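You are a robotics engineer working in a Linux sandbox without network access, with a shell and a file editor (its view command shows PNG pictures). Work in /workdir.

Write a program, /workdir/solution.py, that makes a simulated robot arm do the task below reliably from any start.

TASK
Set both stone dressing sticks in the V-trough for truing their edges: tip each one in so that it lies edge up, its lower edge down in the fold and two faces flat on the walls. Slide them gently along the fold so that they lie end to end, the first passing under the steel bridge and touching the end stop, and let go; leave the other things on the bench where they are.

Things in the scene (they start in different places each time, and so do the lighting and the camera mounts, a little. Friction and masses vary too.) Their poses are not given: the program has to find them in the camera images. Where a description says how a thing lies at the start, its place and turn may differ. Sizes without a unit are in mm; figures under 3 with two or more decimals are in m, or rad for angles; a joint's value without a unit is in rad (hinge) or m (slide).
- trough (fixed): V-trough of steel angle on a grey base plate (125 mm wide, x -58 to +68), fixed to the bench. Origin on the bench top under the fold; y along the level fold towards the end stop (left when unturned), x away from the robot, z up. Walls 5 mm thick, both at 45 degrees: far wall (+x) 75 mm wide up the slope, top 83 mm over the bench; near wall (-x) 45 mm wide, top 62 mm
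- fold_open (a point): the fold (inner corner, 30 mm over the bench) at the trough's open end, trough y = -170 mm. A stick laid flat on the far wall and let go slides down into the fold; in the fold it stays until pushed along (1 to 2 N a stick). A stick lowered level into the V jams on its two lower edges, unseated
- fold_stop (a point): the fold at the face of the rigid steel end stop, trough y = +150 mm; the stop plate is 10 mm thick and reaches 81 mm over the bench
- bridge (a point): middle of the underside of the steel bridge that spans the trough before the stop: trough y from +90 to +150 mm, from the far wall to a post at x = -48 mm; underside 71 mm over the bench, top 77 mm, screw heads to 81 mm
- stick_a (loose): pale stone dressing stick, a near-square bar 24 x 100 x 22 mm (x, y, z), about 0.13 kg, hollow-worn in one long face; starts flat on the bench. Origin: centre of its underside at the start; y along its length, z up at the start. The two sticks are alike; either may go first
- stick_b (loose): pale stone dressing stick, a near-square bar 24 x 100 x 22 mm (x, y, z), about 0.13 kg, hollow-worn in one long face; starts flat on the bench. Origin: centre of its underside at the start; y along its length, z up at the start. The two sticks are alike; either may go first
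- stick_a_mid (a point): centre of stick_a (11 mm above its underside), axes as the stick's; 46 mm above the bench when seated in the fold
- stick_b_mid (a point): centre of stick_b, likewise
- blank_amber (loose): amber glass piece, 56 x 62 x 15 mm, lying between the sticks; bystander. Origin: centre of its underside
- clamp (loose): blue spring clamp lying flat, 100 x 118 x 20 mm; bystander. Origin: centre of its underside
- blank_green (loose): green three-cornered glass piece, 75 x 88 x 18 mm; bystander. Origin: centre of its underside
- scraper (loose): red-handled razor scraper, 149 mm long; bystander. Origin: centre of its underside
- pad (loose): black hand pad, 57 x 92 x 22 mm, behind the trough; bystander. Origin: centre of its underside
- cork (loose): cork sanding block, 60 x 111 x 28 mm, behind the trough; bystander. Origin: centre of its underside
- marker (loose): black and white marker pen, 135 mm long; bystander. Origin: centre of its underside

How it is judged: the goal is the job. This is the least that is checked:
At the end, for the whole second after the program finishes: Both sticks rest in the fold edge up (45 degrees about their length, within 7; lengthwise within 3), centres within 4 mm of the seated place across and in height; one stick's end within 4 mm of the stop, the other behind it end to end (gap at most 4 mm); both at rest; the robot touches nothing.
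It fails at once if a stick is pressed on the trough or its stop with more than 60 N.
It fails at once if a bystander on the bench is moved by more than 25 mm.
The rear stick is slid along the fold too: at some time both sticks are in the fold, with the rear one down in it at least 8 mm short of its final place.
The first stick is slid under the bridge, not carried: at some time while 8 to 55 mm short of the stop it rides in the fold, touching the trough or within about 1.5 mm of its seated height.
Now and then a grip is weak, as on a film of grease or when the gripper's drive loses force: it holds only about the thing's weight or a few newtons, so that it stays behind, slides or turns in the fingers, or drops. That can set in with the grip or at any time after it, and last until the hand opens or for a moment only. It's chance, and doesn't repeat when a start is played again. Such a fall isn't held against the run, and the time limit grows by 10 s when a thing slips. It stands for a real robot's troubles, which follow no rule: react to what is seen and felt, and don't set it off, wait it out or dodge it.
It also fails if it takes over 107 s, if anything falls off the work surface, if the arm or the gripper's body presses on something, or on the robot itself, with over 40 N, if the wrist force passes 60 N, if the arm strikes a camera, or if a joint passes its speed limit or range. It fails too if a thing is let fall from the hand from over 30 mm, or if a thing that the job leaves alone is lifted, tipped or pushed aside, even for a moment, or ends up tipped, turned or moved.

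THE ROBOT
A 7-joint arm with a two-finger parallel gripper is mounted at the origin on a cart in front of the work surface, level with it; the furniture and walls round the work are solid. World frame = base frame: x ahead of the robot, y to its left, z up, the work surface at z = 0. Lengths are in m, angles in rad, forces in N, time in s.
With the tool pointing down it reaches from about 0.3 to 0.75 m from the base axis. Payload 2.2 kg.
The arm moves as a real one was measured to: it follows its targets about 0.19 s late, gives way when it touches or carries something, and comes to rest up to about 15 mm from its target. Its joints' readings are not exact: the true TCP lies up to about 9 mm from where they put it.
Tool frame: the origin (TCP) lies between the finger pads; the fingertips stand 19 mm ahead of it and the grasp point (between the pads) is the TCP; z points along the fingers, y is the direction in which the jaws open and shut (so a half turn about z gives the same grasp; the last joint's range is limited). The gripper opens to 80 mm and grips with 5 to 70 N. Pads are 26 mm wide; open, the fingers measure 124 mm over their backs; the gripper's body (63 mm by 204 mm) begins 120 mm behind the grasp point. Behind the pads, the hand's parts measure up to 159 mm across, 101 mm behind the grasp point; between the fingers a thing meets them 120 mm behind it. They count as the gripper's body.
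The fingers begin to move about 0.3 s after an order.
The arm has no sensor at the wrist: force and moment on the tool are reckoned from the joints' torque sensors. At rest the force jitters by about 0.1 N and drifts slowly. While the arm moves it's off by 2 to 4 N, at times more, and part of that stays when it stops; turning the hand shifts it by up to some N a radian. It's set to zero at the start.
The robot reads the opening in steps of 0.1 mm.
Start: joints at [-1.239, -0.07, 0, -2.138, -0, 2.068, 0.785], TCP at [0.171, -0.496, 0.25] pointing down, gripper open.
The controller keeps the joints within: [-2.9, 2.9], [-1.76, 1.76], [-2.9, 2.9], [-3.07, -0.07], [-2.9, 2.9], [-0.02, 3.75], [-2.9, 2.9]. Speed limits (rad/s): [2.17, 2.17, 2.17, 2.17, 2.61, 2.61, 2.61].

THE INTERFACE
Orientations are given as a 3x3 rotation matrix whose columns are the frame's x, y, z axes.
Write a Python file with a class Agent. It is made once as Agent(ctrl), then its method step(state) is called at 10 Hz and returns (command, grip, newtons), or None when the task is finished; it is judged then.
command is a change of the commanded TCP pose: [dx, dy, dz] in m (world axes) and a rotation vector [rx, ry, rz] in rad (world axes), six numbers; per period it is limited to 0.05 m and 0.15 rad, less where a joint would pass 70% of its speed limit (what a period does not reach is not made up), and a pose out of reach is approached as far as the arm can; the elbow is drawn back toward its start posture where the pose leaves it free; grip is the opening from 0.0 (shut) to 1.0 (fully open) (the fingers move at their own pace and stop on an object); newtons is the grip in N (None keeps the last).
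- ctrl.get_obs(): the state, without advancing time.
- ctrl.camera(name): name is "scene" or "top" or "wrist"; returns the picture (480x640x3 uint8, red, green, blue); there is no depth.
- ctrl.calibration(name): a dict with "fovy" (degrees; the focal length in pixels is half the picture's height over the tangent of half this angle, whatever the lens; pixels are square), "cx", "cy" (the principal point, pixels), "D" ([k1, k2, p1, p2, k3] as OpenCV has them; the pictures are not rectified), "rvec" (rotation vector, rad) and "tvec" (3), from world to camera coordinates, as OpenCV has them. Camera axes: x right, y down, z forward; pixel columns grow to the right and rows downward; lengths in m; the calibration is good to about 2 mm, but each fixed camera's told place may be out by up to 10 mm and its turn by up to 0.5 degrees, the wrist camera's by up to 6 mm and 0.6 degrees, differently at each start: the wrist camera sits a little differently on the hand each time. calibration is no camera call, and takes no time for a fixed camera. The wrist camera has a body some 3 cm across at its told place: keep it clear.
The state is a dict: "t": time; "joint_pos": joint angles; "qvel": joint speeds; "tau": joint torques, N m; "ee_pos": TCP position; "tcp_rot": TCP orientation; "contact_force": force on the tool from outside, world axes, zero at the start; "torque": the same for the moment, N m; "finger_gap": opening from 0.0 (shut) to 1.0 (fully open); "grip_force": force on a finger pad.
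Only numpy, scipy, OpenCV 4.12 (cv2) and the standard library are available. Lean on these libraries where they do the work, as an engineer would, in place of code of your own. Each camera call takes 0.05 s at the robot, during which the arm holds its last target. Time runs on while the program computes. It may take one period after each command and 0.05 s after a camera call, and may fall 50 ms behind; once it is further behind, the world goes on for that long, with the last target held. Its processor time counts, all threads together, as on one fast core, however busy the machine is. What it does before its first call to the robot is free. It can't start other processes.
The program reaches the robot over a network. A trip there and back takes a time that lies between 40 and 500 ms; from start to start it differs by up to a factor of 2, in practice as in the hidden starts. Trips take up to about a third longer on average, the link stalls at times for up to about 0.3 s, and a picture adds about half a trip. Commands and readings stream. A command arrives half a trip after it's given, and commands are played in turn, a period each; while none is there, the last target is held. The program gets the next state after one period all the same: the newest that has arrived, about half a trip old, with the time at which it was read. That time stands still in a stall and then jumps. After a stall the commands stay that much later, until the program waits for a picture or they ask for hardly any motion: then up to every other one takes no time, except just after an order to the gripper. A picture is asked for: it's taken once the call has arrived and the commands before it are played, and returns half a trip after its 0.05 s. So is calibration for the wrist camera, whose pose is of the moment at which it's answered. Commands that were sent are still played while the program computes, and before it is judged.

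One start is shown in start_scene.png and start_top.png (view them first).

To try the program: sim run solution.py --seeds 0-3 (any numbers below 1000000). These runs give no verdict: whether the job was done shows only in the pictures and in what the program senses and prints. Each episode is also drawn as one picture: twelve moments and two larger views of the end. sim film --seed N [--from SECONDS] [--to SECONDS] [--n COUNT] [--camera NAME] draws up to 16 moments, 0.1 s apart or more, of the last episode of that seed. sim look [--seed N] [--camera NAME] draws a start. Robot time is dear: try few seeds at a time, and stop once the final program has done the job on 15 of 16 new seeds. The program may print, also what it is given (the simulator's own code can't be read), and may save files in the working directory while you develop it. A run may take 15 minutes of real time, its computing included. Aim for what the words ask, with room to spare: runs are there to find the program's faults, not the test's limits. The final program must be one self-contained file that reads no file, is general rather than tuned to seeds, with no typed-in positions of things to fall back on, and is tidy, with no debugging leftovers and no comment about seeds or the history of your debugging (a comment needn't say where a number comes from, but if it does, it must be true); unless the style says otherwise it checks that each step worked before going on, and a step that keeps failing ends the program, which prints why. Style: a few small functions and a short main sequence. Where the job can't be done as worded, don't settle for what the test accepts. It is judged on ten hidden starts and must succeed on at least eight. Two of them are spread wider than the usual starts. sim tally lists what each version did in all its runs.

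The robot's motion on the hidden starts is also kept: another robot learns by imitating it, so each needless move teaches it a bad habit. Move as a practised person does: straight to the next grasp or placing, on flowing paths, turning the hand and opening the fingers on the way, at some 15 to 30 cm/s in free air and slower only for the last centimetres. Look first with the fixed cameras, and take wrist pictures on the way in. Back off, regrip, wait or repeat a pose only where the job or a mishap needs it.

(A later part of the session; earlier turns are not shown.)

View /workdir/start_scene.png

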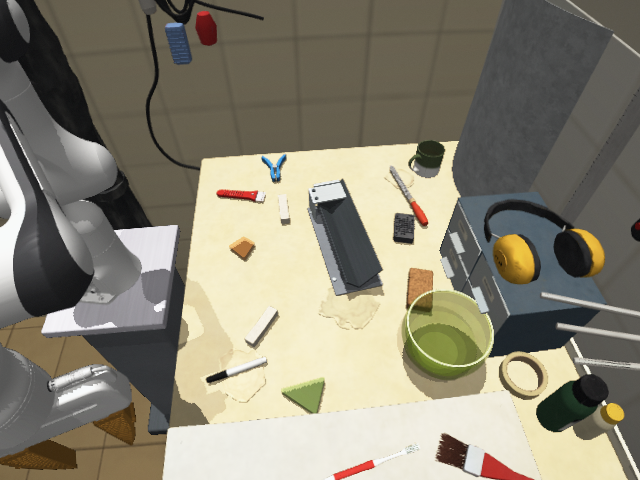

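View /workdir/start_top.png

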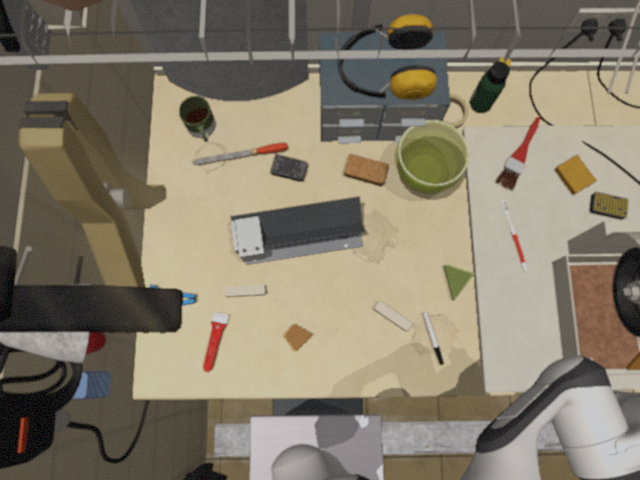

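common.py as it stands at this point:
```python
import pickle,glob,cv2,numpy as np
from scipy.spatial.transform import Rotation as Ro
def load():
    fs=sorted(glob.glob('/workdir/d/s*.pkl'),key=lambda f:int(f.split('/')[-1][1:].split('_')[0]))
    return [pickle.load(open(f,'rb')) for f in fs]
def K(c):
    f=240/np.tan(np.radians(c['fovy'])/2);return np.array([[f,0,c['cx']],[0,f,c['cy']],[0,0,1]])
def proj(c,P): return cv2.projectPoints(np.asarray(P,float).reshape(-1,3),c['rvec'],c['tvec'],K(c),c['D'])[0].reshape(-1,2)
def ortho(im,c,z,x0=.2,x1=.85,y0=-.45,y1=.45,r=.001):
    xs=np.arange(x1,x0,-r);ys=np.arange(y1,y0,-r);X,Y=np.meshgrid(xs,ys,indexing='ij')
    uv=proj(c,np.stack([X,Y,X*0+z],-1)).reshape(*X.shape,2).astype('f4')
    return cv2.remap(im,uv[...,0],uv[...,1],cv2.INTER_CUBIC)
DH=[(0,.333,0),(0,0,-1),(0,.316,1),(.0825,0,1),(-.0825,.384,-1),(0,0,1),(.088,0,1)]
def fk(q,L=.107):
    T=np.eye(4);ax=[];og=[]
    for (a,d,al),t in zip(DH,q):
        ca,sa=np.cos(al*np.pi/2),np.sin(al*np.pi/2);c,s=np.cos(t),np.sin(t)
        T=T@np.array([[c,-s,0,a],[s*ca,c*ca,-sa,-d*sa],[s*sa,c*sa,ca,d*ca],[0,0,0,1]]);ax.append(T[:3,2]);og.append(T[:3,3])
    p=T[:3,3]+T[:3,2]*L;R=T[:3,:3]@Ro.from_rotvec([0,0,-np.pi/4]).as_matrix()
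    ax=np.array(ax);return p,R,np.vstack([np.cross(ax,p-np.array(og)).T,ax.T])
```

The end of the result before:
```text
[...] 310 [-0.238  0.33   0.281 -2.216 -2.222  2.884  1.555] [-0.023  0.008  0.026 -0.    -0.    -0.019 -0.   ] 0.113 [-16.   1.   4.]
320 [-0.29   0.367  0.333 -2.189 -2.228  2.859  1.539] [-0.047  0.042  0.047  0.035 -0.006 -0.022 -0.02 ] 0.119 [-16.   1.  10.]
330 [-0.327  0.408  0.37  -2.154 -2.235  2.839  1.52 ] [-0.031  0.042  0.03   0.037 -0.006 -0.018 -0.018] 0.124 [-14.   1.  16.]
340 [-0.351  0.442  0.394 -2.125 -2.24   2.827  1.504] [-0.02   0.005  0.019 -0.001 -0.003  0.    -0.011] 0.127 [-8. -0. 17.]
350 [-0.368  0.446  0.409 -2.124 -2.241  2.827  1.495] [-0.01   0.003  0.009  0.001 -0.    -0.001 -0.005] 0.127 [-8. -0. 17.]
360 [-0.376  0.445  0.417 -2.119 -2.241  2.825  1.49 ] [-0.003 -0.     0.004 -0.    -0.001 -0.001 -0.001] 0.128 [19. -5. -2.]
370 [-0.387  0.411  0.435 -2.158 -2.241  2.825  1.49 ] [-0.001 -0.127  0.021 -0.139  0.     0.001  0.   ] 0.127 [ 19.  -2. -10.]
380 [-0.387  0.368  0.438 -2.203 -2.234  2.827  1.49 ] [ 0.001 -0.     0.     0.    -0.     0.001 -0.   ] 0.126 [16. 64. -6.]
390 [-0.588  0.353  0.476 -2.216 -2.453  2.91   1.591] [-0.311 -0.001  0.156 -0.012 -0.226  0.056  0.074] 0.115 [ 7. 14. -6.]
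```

```bash
cd /workdir; cat > iksim.py <<'E'
from common import *
L=.2933
Q0=np.array([-1.239,-.07,0,-2.138,0,2.068,.785]);VM=np.array([2.17]*4+[2.61]*3)*.07
LO=np.array([-2.9,-1.76,-2.9,-3.07,-2.9,-.02,-2.9]);HI=np.array([2.9,1.76,2.9,-.07,2.9,3.75,2.9])
def ikstep(q,c,W,lam=.01,it=3):
    p,R,J=fk(q,L);c=c.copy();n=np.linalg.norm(c[3:]);c[3:]*=min(1,.15/max(n,1e-9))
    pt=p+c[:3];Rt=Ro.from_rotvec(c[3:]).as_matrix()@R;q1=q.copy()
    for k in range(it):
        p,R,J=fk(q1,L);e=np.r_[pt-p,Ro.from_matrix(Rt@R.T).as_rotvec()]
        q1=q1+J.T@np.linalg.solve(J@J.T+lam**2*np.eye(6),e)
        if k==0:
            n=np.linalg.svd(J)[2][-1];q1+=n*(n@(W*(Q0-q1)))
        q1=np.clip(q1,LO,HI)
    d=q1-q;s=max(1,np.abs(d/VM).max());return q+d/s,s
def replay(log,W):
    q=log[0][0]['joint_pos'].copy();p,R=log[0][0]['ee_pos'],log[0][0]['tcp_rot'];o=[]
    for s,p1,R1,g in log:
        q,_=ikstep(q,np.r_[p1-p,Ro.from_matrix(R1@R.T).as_rotvec()],W);p,R=p1,R1;o.append(q)
    return np.array(o)
if __name__=='__main__':
  from scipy.optimize import least_squares
  np.set_printoptions(precision=3,suppress=True,linewidth=200)
  logs=[pickle.load(open('d/e_%s.pkl'%f,'rb'))[0] for f in('611','652')]
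  idx=np.r_[28:42,56:200:4,278:292,306:340:2,390]
  def res(W): return np.concatenate([(replay(l,W)[idx-3]-np.array([l[i][0]['joint_pos'] for i in idx])).ravel() for l in logs])
  r=least_squares(res,np.array([0,.06,.06,.06,.06,.06,0.]),diff_step=None,x_scale=.05,max_nfev=12,loss='soft_l1',f_scale=.03);print(r.x,np.abs(r.fun).mean())
  for l in logs:
    o=replay(l,r.x)
    for i in list(range(28,100,12))+list(range(278,390,12)): print(i,o[i-3],l[i][0]['joint_pos']-o[i-3])
E
time python3 iksim.py
```

```text
[0.    0.132 0.051 0.298 0.058 0.06  0.001] 0.016600837784814266
28 [-0.529  0.049  0.265 -2.464 -0.022  2.511 -0.855] [-0.    -0.015  0.002 -0.015  0.019 -0.008  0.01 ]
40 [-0.458  0.048  0.195 -2.464 -0.016  2.511 -0.859] [-0.003 -0.014  0.002 -0.014  0.013 -0.008  0.011]
52 [-0.405  0.144  0.138 -2.474 -0.039  2.616 -0.842] [ 0.011 -0.041 -0.009 -0.004  0.033 -0.045 -0.006]
64 [-0.368  0.147  0.103 -2.467 -0.03   2.614 -0.848] [ 0.018 -0.012 -0.019 -0.01   0.021 -0.012 -0.001]
76 [-0.336  0.173  0.079 -2.428 -0.026  2.601 -0.844] [ 0.011 -0.025 -0.014 -0.03   0.017  0.002 -0.004]
88 [-0.316  0.173  0.059 -2.428 -0.02   2.601 -0.849] [ 0.011 -0.003 -0.01  -0.002  0.011  0.001  0.   ]
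278 [-0.047  0.083  0.139 -2.451 -1.83   2.96   1.363] [-0.021 -0.009  0.007 -0.021  0.027  0.019 -0.036]
290 [-0.027  0.083  0.119 -2.451 -1.83   2.961  1.364] [-0.021 -0.009  0.01  -0.021  0.027  0.017 -0.035]
302 [-0.049  0.234  0.131 -2.325 -1.958  2.944  1.472] [ 0.002 -0.043 -0.008 -0.049  0.043  0.015 -0.043]
314 [-0.087  0.274  0.167 -2.294 -1.981  2.932  1.483] [ 0.004 -0.031 -0.012 -0.034  0.036  0.017 -0.038]
326 [-0.129  0.333  0.206 -2.247 -2.009  2.915  1.494] [-0.001 -0.04  -0.006 -0.034  0.035  0.016 -0.037]
338 [-0.167  0.378  0.243 -2.213 -2.025  2.899  1.492] [-0.006 -0.043 -0.002 -0.031  0.028  0.017 -0.033]
350 [-0.19   0.38   0.267 -2.214 -2.023  2.892  1.484] [-0.015 -0.044  0.006 -0.025  0.022  0.017 -0.026]
362 [-0.191  0.259  0.274 -2.316 -1.963  2.912  1.452] [-0.026  0.073  0.011  0.072 -0.04  -0.003  0.006]
374 [-0.173  0.214  0.249 -2.35  -1.952  2.931  1.447] [-0.035  0.027  0.043  0.017 -0.012 -0.019  0.012]
386 [-0.4    0.194  0.279 -2.351 -2.322  3.04   1.655] [ 0.071  0.024 -0.03   0.007  0.118 -0.032 -0.088]
28 [-0.552  0.097  0.408 -2.406 -0.064  2.495  1.311] [ 0.007 -0.017 -0.01  -0.017  0.027 -0.008 -0.027]
40 [-0.44   0.093  0.297 -2.406 -0.045  2.495  1.297] [-0.009 -0.013  0.006 -0.015  0.008 -0.009 -0.013]
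52 [-0.351  0.184  0.204 -2.416 -0.072  2.596  1.316] [ 0.003 -0.074 -0.003 -0.004  0.034 -0.077 -0.032]
64 [-0.291  0.187  0.146 -2.41  -0.052  2.594  1.302] [ 0.028 -0.011 -0.031 -0.011  0.015 -0.012 -0.018]
76 [-0.244  0.213  0.104 -2.369 -0.041  2.58   1.298] [ 0.011 -0.029 -0.015 -0.038  0.004  0.003 -0.014]
88 [-0.212  0.212  0.073 -2.369 -0.029  2.581  1.289] [ 0.007 -0.003 -0.009 -0.003 -0.009  0.003 -0.005]
278 [ 0.002  0.188  0.048 -2.3   -2.198  2.939  1.575] [ 0.015 -0.01  -0.015 -0.023  0.023 -0.014 -0.02 ]
290 [-0.082  0.188  0.133 -2.304 -2.189  2.928  1.555] [-0.03  -0.007  0.027 -0.019  0.013 -0.002  0.   ]
302 [-0.179  0.334  0.226 -2.194 -2.246  2.886  1.573] [ 0.015 -0.065 -0.019 -0.065  0.037  0.019 -0.018]
314 [-0.255  0.378  0.302 -2.169 -2.247  2.86   1.544] [-0.001 -0.038 -0.003 -0.041  0.023  0.015  0.008]
326 [-0.306  0.44   0.352 -2.127 -2.254  2.834  1.519] [-0.005 -0.052  0.002 -0.044  0.022  0.014  0.01 ]
338 [-0.337  0.497  0.382 -2.085 -2.26   2.815  1.497] [-0.011 -0.056  0.009 -0.04   0.02   0.012  0.009]
350 [-0.354  0.5    0.4   -2.087 -2.258  2.809  1.488] [-0.014 -0.055  0.01  -0.037  0.017  0.018  0.007]
362 [-0.367  0.414  0.415 -2.162 -2.236  2.823  1.493] [-0.01   0.031  0.003  0.043 -0.005  0.002 -0.003]
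374 [-0.364  0.34   0.414 -2.219 -2.215  2.842  1.499] [-0.023  0.028  0.024  0.016 -0.019 -0.015 -0.009]
386 [-0.597  0.327  0.474 -2.227 -2.51   2.93   1.65 ] [ 0.143  0.03  -0.036  0.015  0.204 -0.066 -0.126]

real	0m26.990s
user	0m27.264s
sys	0m0.111s
```

```bash
cd /workdir; cat > vis.py <<'E'
import cv2
import numpy as np
from scipy.optimize import least_squares
from scipy.spatial.transform import Rotation

MM = 1e-3


def frame(xyz=(0, 0, 0), rotvec=(0, 0, 0)):
    """4x4 pose from a position and a rotation vector."""
    T = np.eye(4)
    T[:3, :3] = cv2.Rodrigues(np.array(rotvec, float))[0]
    T[:3, 3] = xyz
    return T


def apply(T, points):
    return np.asarray(points) @ T[:3, :3].T + T[:3, 3]


inv = np.linalg.inv
STICK = np.array([24, 100, 22]) * MM
CAMERA_MOUNT = frame((0.07253, -0.01653, -0.16583), (-0.19268, -0.19455, 1.56268))


class View:
    """An undistorted picture as two maps: tint (log blue over yellow) and log brightness."""

    def __init__(self, rgb, calibration, pose=None):
        f = rgb.shape[0] / 2 / np.tan(np.radians(calibration["fovy"]) / 2)
        self.K = np.array([[f, 0, calibration["cx"]], [0, f, calibration["cy"]], [0, 0, 1]])
        self.pose = inv(frame(calibration["tvec"], calibration["rvec"])) if pose is None else pose
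        self.rgb = rgb = cv2.undistort(rgb, self.K, np.asarray(calibration["D"]))
        r, g, b = cv2.split(np.log(cv2.GaussianBlur(rgb.astype(np.float32), (0, 0), 0.7) + 4))
        self.maps = cv2.merge([b - (r + g) / 2, (r + g + b) / 3])

    def project(self, points):
        p = apply(inv(self.pose), points) @ self.K.T
        return p[..., :2] / p[..., 2:]

    def sample(self, pixels):
        return cv2.remap(self.maps, pixels.astype(np.float32), None, cv2.INTER_LINEAR,
                         borderValue=(np.nan,) * 4)

    def hide(self, points):
        """Blank out the convex body with these corners."""
        mask = np.zeros(self.maps.shape[:2], np.uint8)
        cv2.fillConvexPoly(mask, cv2.convexHull(self.project(points).round().astype(np.int32)), 1)
        self.maps[cv2.dilate(mask, np.ones((5, 5))) > 0] = np.nan


class Outline:
    """Points on a thing's edges. Each edge is (start, end, a point on its inner side, weights):
    the weights turn the step in tint and brightness across it into a response of about 1."""

    def __init__(self, edges, spacing):
        rows = []
        for a, b, inner, weights in edges:
            a, b = np.array(a, float), np.array(b, float)
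            n = max(2, int(np.linalg.norm(b - a) / spacing))
            rows += [np.r_[a + (b - a) * s, b - a, inner, weights] for s in (np.arange(n) + 1) / (n + 1)]
        self.points, self.along, self.inner, self.weights = np.split(np.array(rows), [3, 6, 9], axis=1)

    def in_view(self, view, pose):
        """Pixels and inward unit normals."""
        px, ahead, inner = (view.project(apply(pose, p))
                            for p in (self.points, self.points + 0.01 * self.along, self.inner))
        normal = (ahead - px)[:, ::-1] * [1, -1]
        normal *= np.sign(np.sum(normal * (inner - px), axis=1, keepdims=True))
        return px, normal / (np.linalg.norm(normal, axis=1, keepdims=True) + 1e-9)

    def response(self, view, px, step):
        return np.sum((view.sample(px + step) - view.sample(px - step)) * self.weights, axis=-1)


def search(view, outline, pose, reach, turns=(0,), cell=2.5 * MM):
    """Best match over shifts along the pose's x and y (within reach) and turns about its z."""
    dx, dy = np.meshgrid(*(np.arange(-r, r + cell / 2, cell) for r in reach))
    shifts = np.c_[dx.ravel(), dy.ravel()] @ pose[:3, :2].T
    width = 0.8 * cell * view.K[0, 0] / np.linalg.norm(pose[:3, 3] - view.pose[:3, 3])
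    best = (-np.inf, pose)
    for turn in turns:
        turned = pose @ frame(rotvec=(0, 0, turn))
        px = view.project(apply(turned, outline.points) + shifts[:, None])
        response = outline.response(view, px, outline.in_view(view, turned)[1] * max(width, 1.5))
        scores = np.nan_to_num(np.clip(response, -1, 1)).mean(axis=1)
        if scores.max() > best[0]:
            best = (scores.max(), frame(shifts[scores.argmax()]) @ turned)
    return best[1]


def refine(view, outline, pose, spread, reaches=(8, 4, 3)):
    """Fit the pose to the nearest edges; spread is how far each of its six freedoms may be out.
    Returns the pose and the share of the visible outline that lies on an edge."""
    spread, x = np.array(spread, float), np.zeros(6)

    def moved(x):
        return pose @ frame(*np.split(x * spread, 2))

    for reach in reaches:
        px, normal = outline.in_view(view, moved(x))
        offsets = np.arange(-reach, reach + 0.1, 0.25)
        response = outline.response(view, px + offsets[:, None, None] * normal, 1.25 * normal)
        visible = np.isfinite(response[len(offsets) // 2])
        response = np.nan_to_num(response)
        found = visible & (response.max(axis=0) > 0.4)
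        edge = px + offsets[response.argmax(axis=0), None] * normal

        def misfit(x):
            error = np.sum((view.project(apply(moved(x), outline.points)) - edge) * normal, axis=1)[found]
            return np.r_[np.sign(error) * np.sqrt(np.log1p(error ** 2)), x]

        fit = least_squares(misfit, x, method="lm", max_nfev=60, xtol=1e-3, ftol=1e-3)
        x = fit.x
    return moved(x), np.sum(np.abs(fit.fun[:-6]) < 1.1) / max(visible.sum(), 0.4 * len(px))
E
cat > dbg.py <<'E'
from common import *
from vis import *
np.set_printoptions(precision=2,suppress=True,linewidth=200)
def tcp(s):
    T=np.eye(4);T[:3,:3]=s['tcp_rot'];T[:3,3]=s['ee_pos'];return T
def six(T): return np.r_[T[:3,3]*1e3,np.degrees(Rotation.from_matrix(T[:3,:3]).as_rotvec())]
def draw(im,v,o,pose,col=(255,0,0),k=1):
    for p in o.in_view(v,pose)[0]:
        if np.abs(p).max()<2000: cv2.circle(im,tuple(((p+.5)*k*8-4).round().astype(int)),8,col,-1,cv2.LINE_AA,3)
def tile(ims,n,f):
    ims=ims+[ims[0]*0]*(-len(ims)%n)
    cv2.imwrite(f,np.vstack([np.hstack(ims[i:i+n]) for i in range(0,len(ims),n)])[...,::-1])
E
cat > t2.py <<'E'
from dbg import *
D=load();wc=D[0]['wrist_c']
S=[(d['wrist'],.08) for d in D]
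for f in('611','652'):
    pics=pickle.load(open('d/e_%s.pkl'%f,'rb'))[1];S+=[(pics[i][0],pics[i][2]['finger_gap']*.08) for i in(0,2)]
ZS=np.array([19,9,-1,-11,-21,-31,-41])*MM
def fo(g,P):
    th=P[:7];xn,xf,dg,xf2=P[7:];E=[];w=(-1/.25,0)
    for s in(1,-1):
        y=s*(g/2+dg);c=(0,s*(g/2+.008),-.02)
        E+=[((xn,y,.019),(xf,y,.019),c,w),((xf,y,.019),(xf2,y,-.04),c,w)]
        E+=[((xn,y+s*th[i],ZS[i]),(xn,y+s*th[i+1],ZS[i+1]),(0,y,ZS[i]-.01),w) for i in range(5)]
    return Outline(E,.0024)
P=np.array([1,6,10.5,14.5,18,21,23,13,-13,0,-13])*MM
V=[View(im,wc,CAMERA_MOUNT) for im,g in S]
sp=[.004]*3+[.007]*3
H=[refine(v,fo(g,P),search(v,fo(g,P),np.eye(4),(.009,.009),cell=.0015),sp)[0] for v,(im,g) in zip(V,S)]
for it in range(4):
    obs=[]
    for v,(im,g),h in zip(V,S,H):
        o=fo(g,P);px,n=o.in_view(v,h);of=np.arange(-5,5.1,.25);r=np.nan_to_num(o.response(v,px+of[:,None,None]*n,1.25*n));obs.append((px+of[r.argmax(0),None]*n,n,r.max(0)>.4))
    def camH(x): return CAMERA_MOUNT@frame(x[:3]*.0035,x[3:]*.005)@inv(CAMERA_MOUNT)
    def res(x):
        Q=P+x[:11]*MM;R=[x[:11]/3];oo={}
        for i,(v,(im,g),(e,n,f)) in enumerate(zip(V,S,obs)):
            if g not in oo: oo[g]=fo(g,Q)
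            xi=x[11+6*i:17+6*i];pts=oo[g].points
            if len(pts)!=len(e): return np.ones(N)*9
            er=np.sum((v.project(apply(camH(xi),pts))-e)*n,1)[f];R+=[np.sign(er)*np.sqrt(np.log1p((er/.5)**2))*.5,xi]
        return np.concatenate(R)
    x0=np.r_[np.zeros(11),np.concatenate([six(inv(CAMERA_MOUNT)@h@CAMERA_MOUNT)/[3.5,3.5,3.5,.286,.286,.286] for h in H])];N=len(res(x0))
    r=least_squares(res,x0,max_nfev=15);P=P+r.x[:11]*MM;H=[camH(r.x[11+6*i:17+6*i]) for i in range(len(V))];print(P*1e3,r.cost)
ims=[]
for v,(im,g),h in zip(V,S,H):
    h2,q=refine(v,fo(g,P),h,sp);print(six(h),q,six(inv(CAMERA_MOUNT)@h@CAMERA_MOUNT))
    im=cv2.resize(v.rgb,None,fx=2,fy=2);draw(im,v,fo(g,P),h,(0,255,255),2);ims.append(im[480:,300:1200])
tile([ims[i] for i in(0,4,12,14)],2,'a.png')
E
python3 t2.py
```

View /workdir/a.png

```text
[  0.35   6.29  11.67  16.4   20.66  24.51  23.    12.87 -13.18   0.21 -13.24] 63.00183146706951
[  0.76   6.83  12.19  17.06  21.32  25.33  23.    12.63 -13.23   0.21 -13.3 ] 62.33893746486466
[  0.82   6.93  12.33  17.12  21.43  25.4   23.    12.55 -13.28   0.22 -13.35] 60.87127224248046
[  0.99   7.07  12.43  17.26  21.53  25.52  23.    12.49 -13.29   0.22 -13.36] 61.535897677214486
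[-1.67 -4.74 -1.41  0.2  -0.03 -0.22] 1.0 [-4.43  1.96 -0.98 -0.03 -0.14 -0.27]
[-2.51  1.02 -2.17  0.43 -0.06 -0.24] 1.0 [ 1.95  2.86 -1.56 -0.06 -0.36 -0.34]
[-3.69  0.24 -0.22 -0.18  0.    0.15] 1.0 [-0.1   3.59  0.73  0.    0.14  0.19]
[ 0.91 -0.46 -2.79  0.32 -0.02  0.05] 1.0 [ 0.53 -0.24 -3.01 -0.02 -0.33 -0.04]
[4.94 0.82 1.53 0.01 0.13 0.19] 1.0 [ 1.09 -4.82  0.19  0.13 -0.06  0.18]
[ 2.05 -0.56  3.65  0.18 -0.05 -0.27] 1.0 [-0.37 -2.95  3.03 -0.05 -0.11 -0.31]
[ 0.43  1.09 -5.41  0.24 -0.05 -0.2 ] 1.0 [ 1.52  0.8  -5.38 -0.05 -0.18 -0.25]
[ 0.46 -2.14 -2.24  0.01 -0.16 -0.26] 1.0 [-2.45 -0.31 -2.18 -0.16  0.06 -0.25]
[-0.85 -2.53 -2.17 -0.2   0.01  0.28] 1.0 [-2.78  1.28 -1.86  0.01  0.13  0.32]
[ 0.9   1.86 -2.17 -0.11  0.15 -0.03] 0.9537037037037037 [ 1.51  0.11 -2.37  0.15  0.11 -0.01]
[-2.62 -4.46  2.68  0.26 -0.   -0.13] 1.0 [-3.87  1.93  3.18 -0.   -0.22 -0.19]
[-4.07  1.26  1.46 -0.29 -0.03  0.04] 1.0 [ 0.48  3.47  2.5  -0.03  0.27  0.11]
[ 0.76 -0.44 -1.95  0.23 -0.05 -0.01] 1.0 [ 0.22 -0.41 -2.11 -0.05 -0.22 -0.06]
[ 0.61 -0.38 -1.39  0.24 -0.11  0.03] 1.0 [ 0.36 -0.6  -1.51 -0.11 -0.24 -0.03]
[ 1.93 -0.53  4.14  0.27  0.04 -0.14] 1.0 [ 0.1  -2.71  3.46  0.04 -0.23 -0.2 ]
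[ 1.96 -0.53  4.15  0.22  0.03 -0.14] 1.0 [-0.05 -2.77  3.48  0.03 -0.18 -0.19]
```

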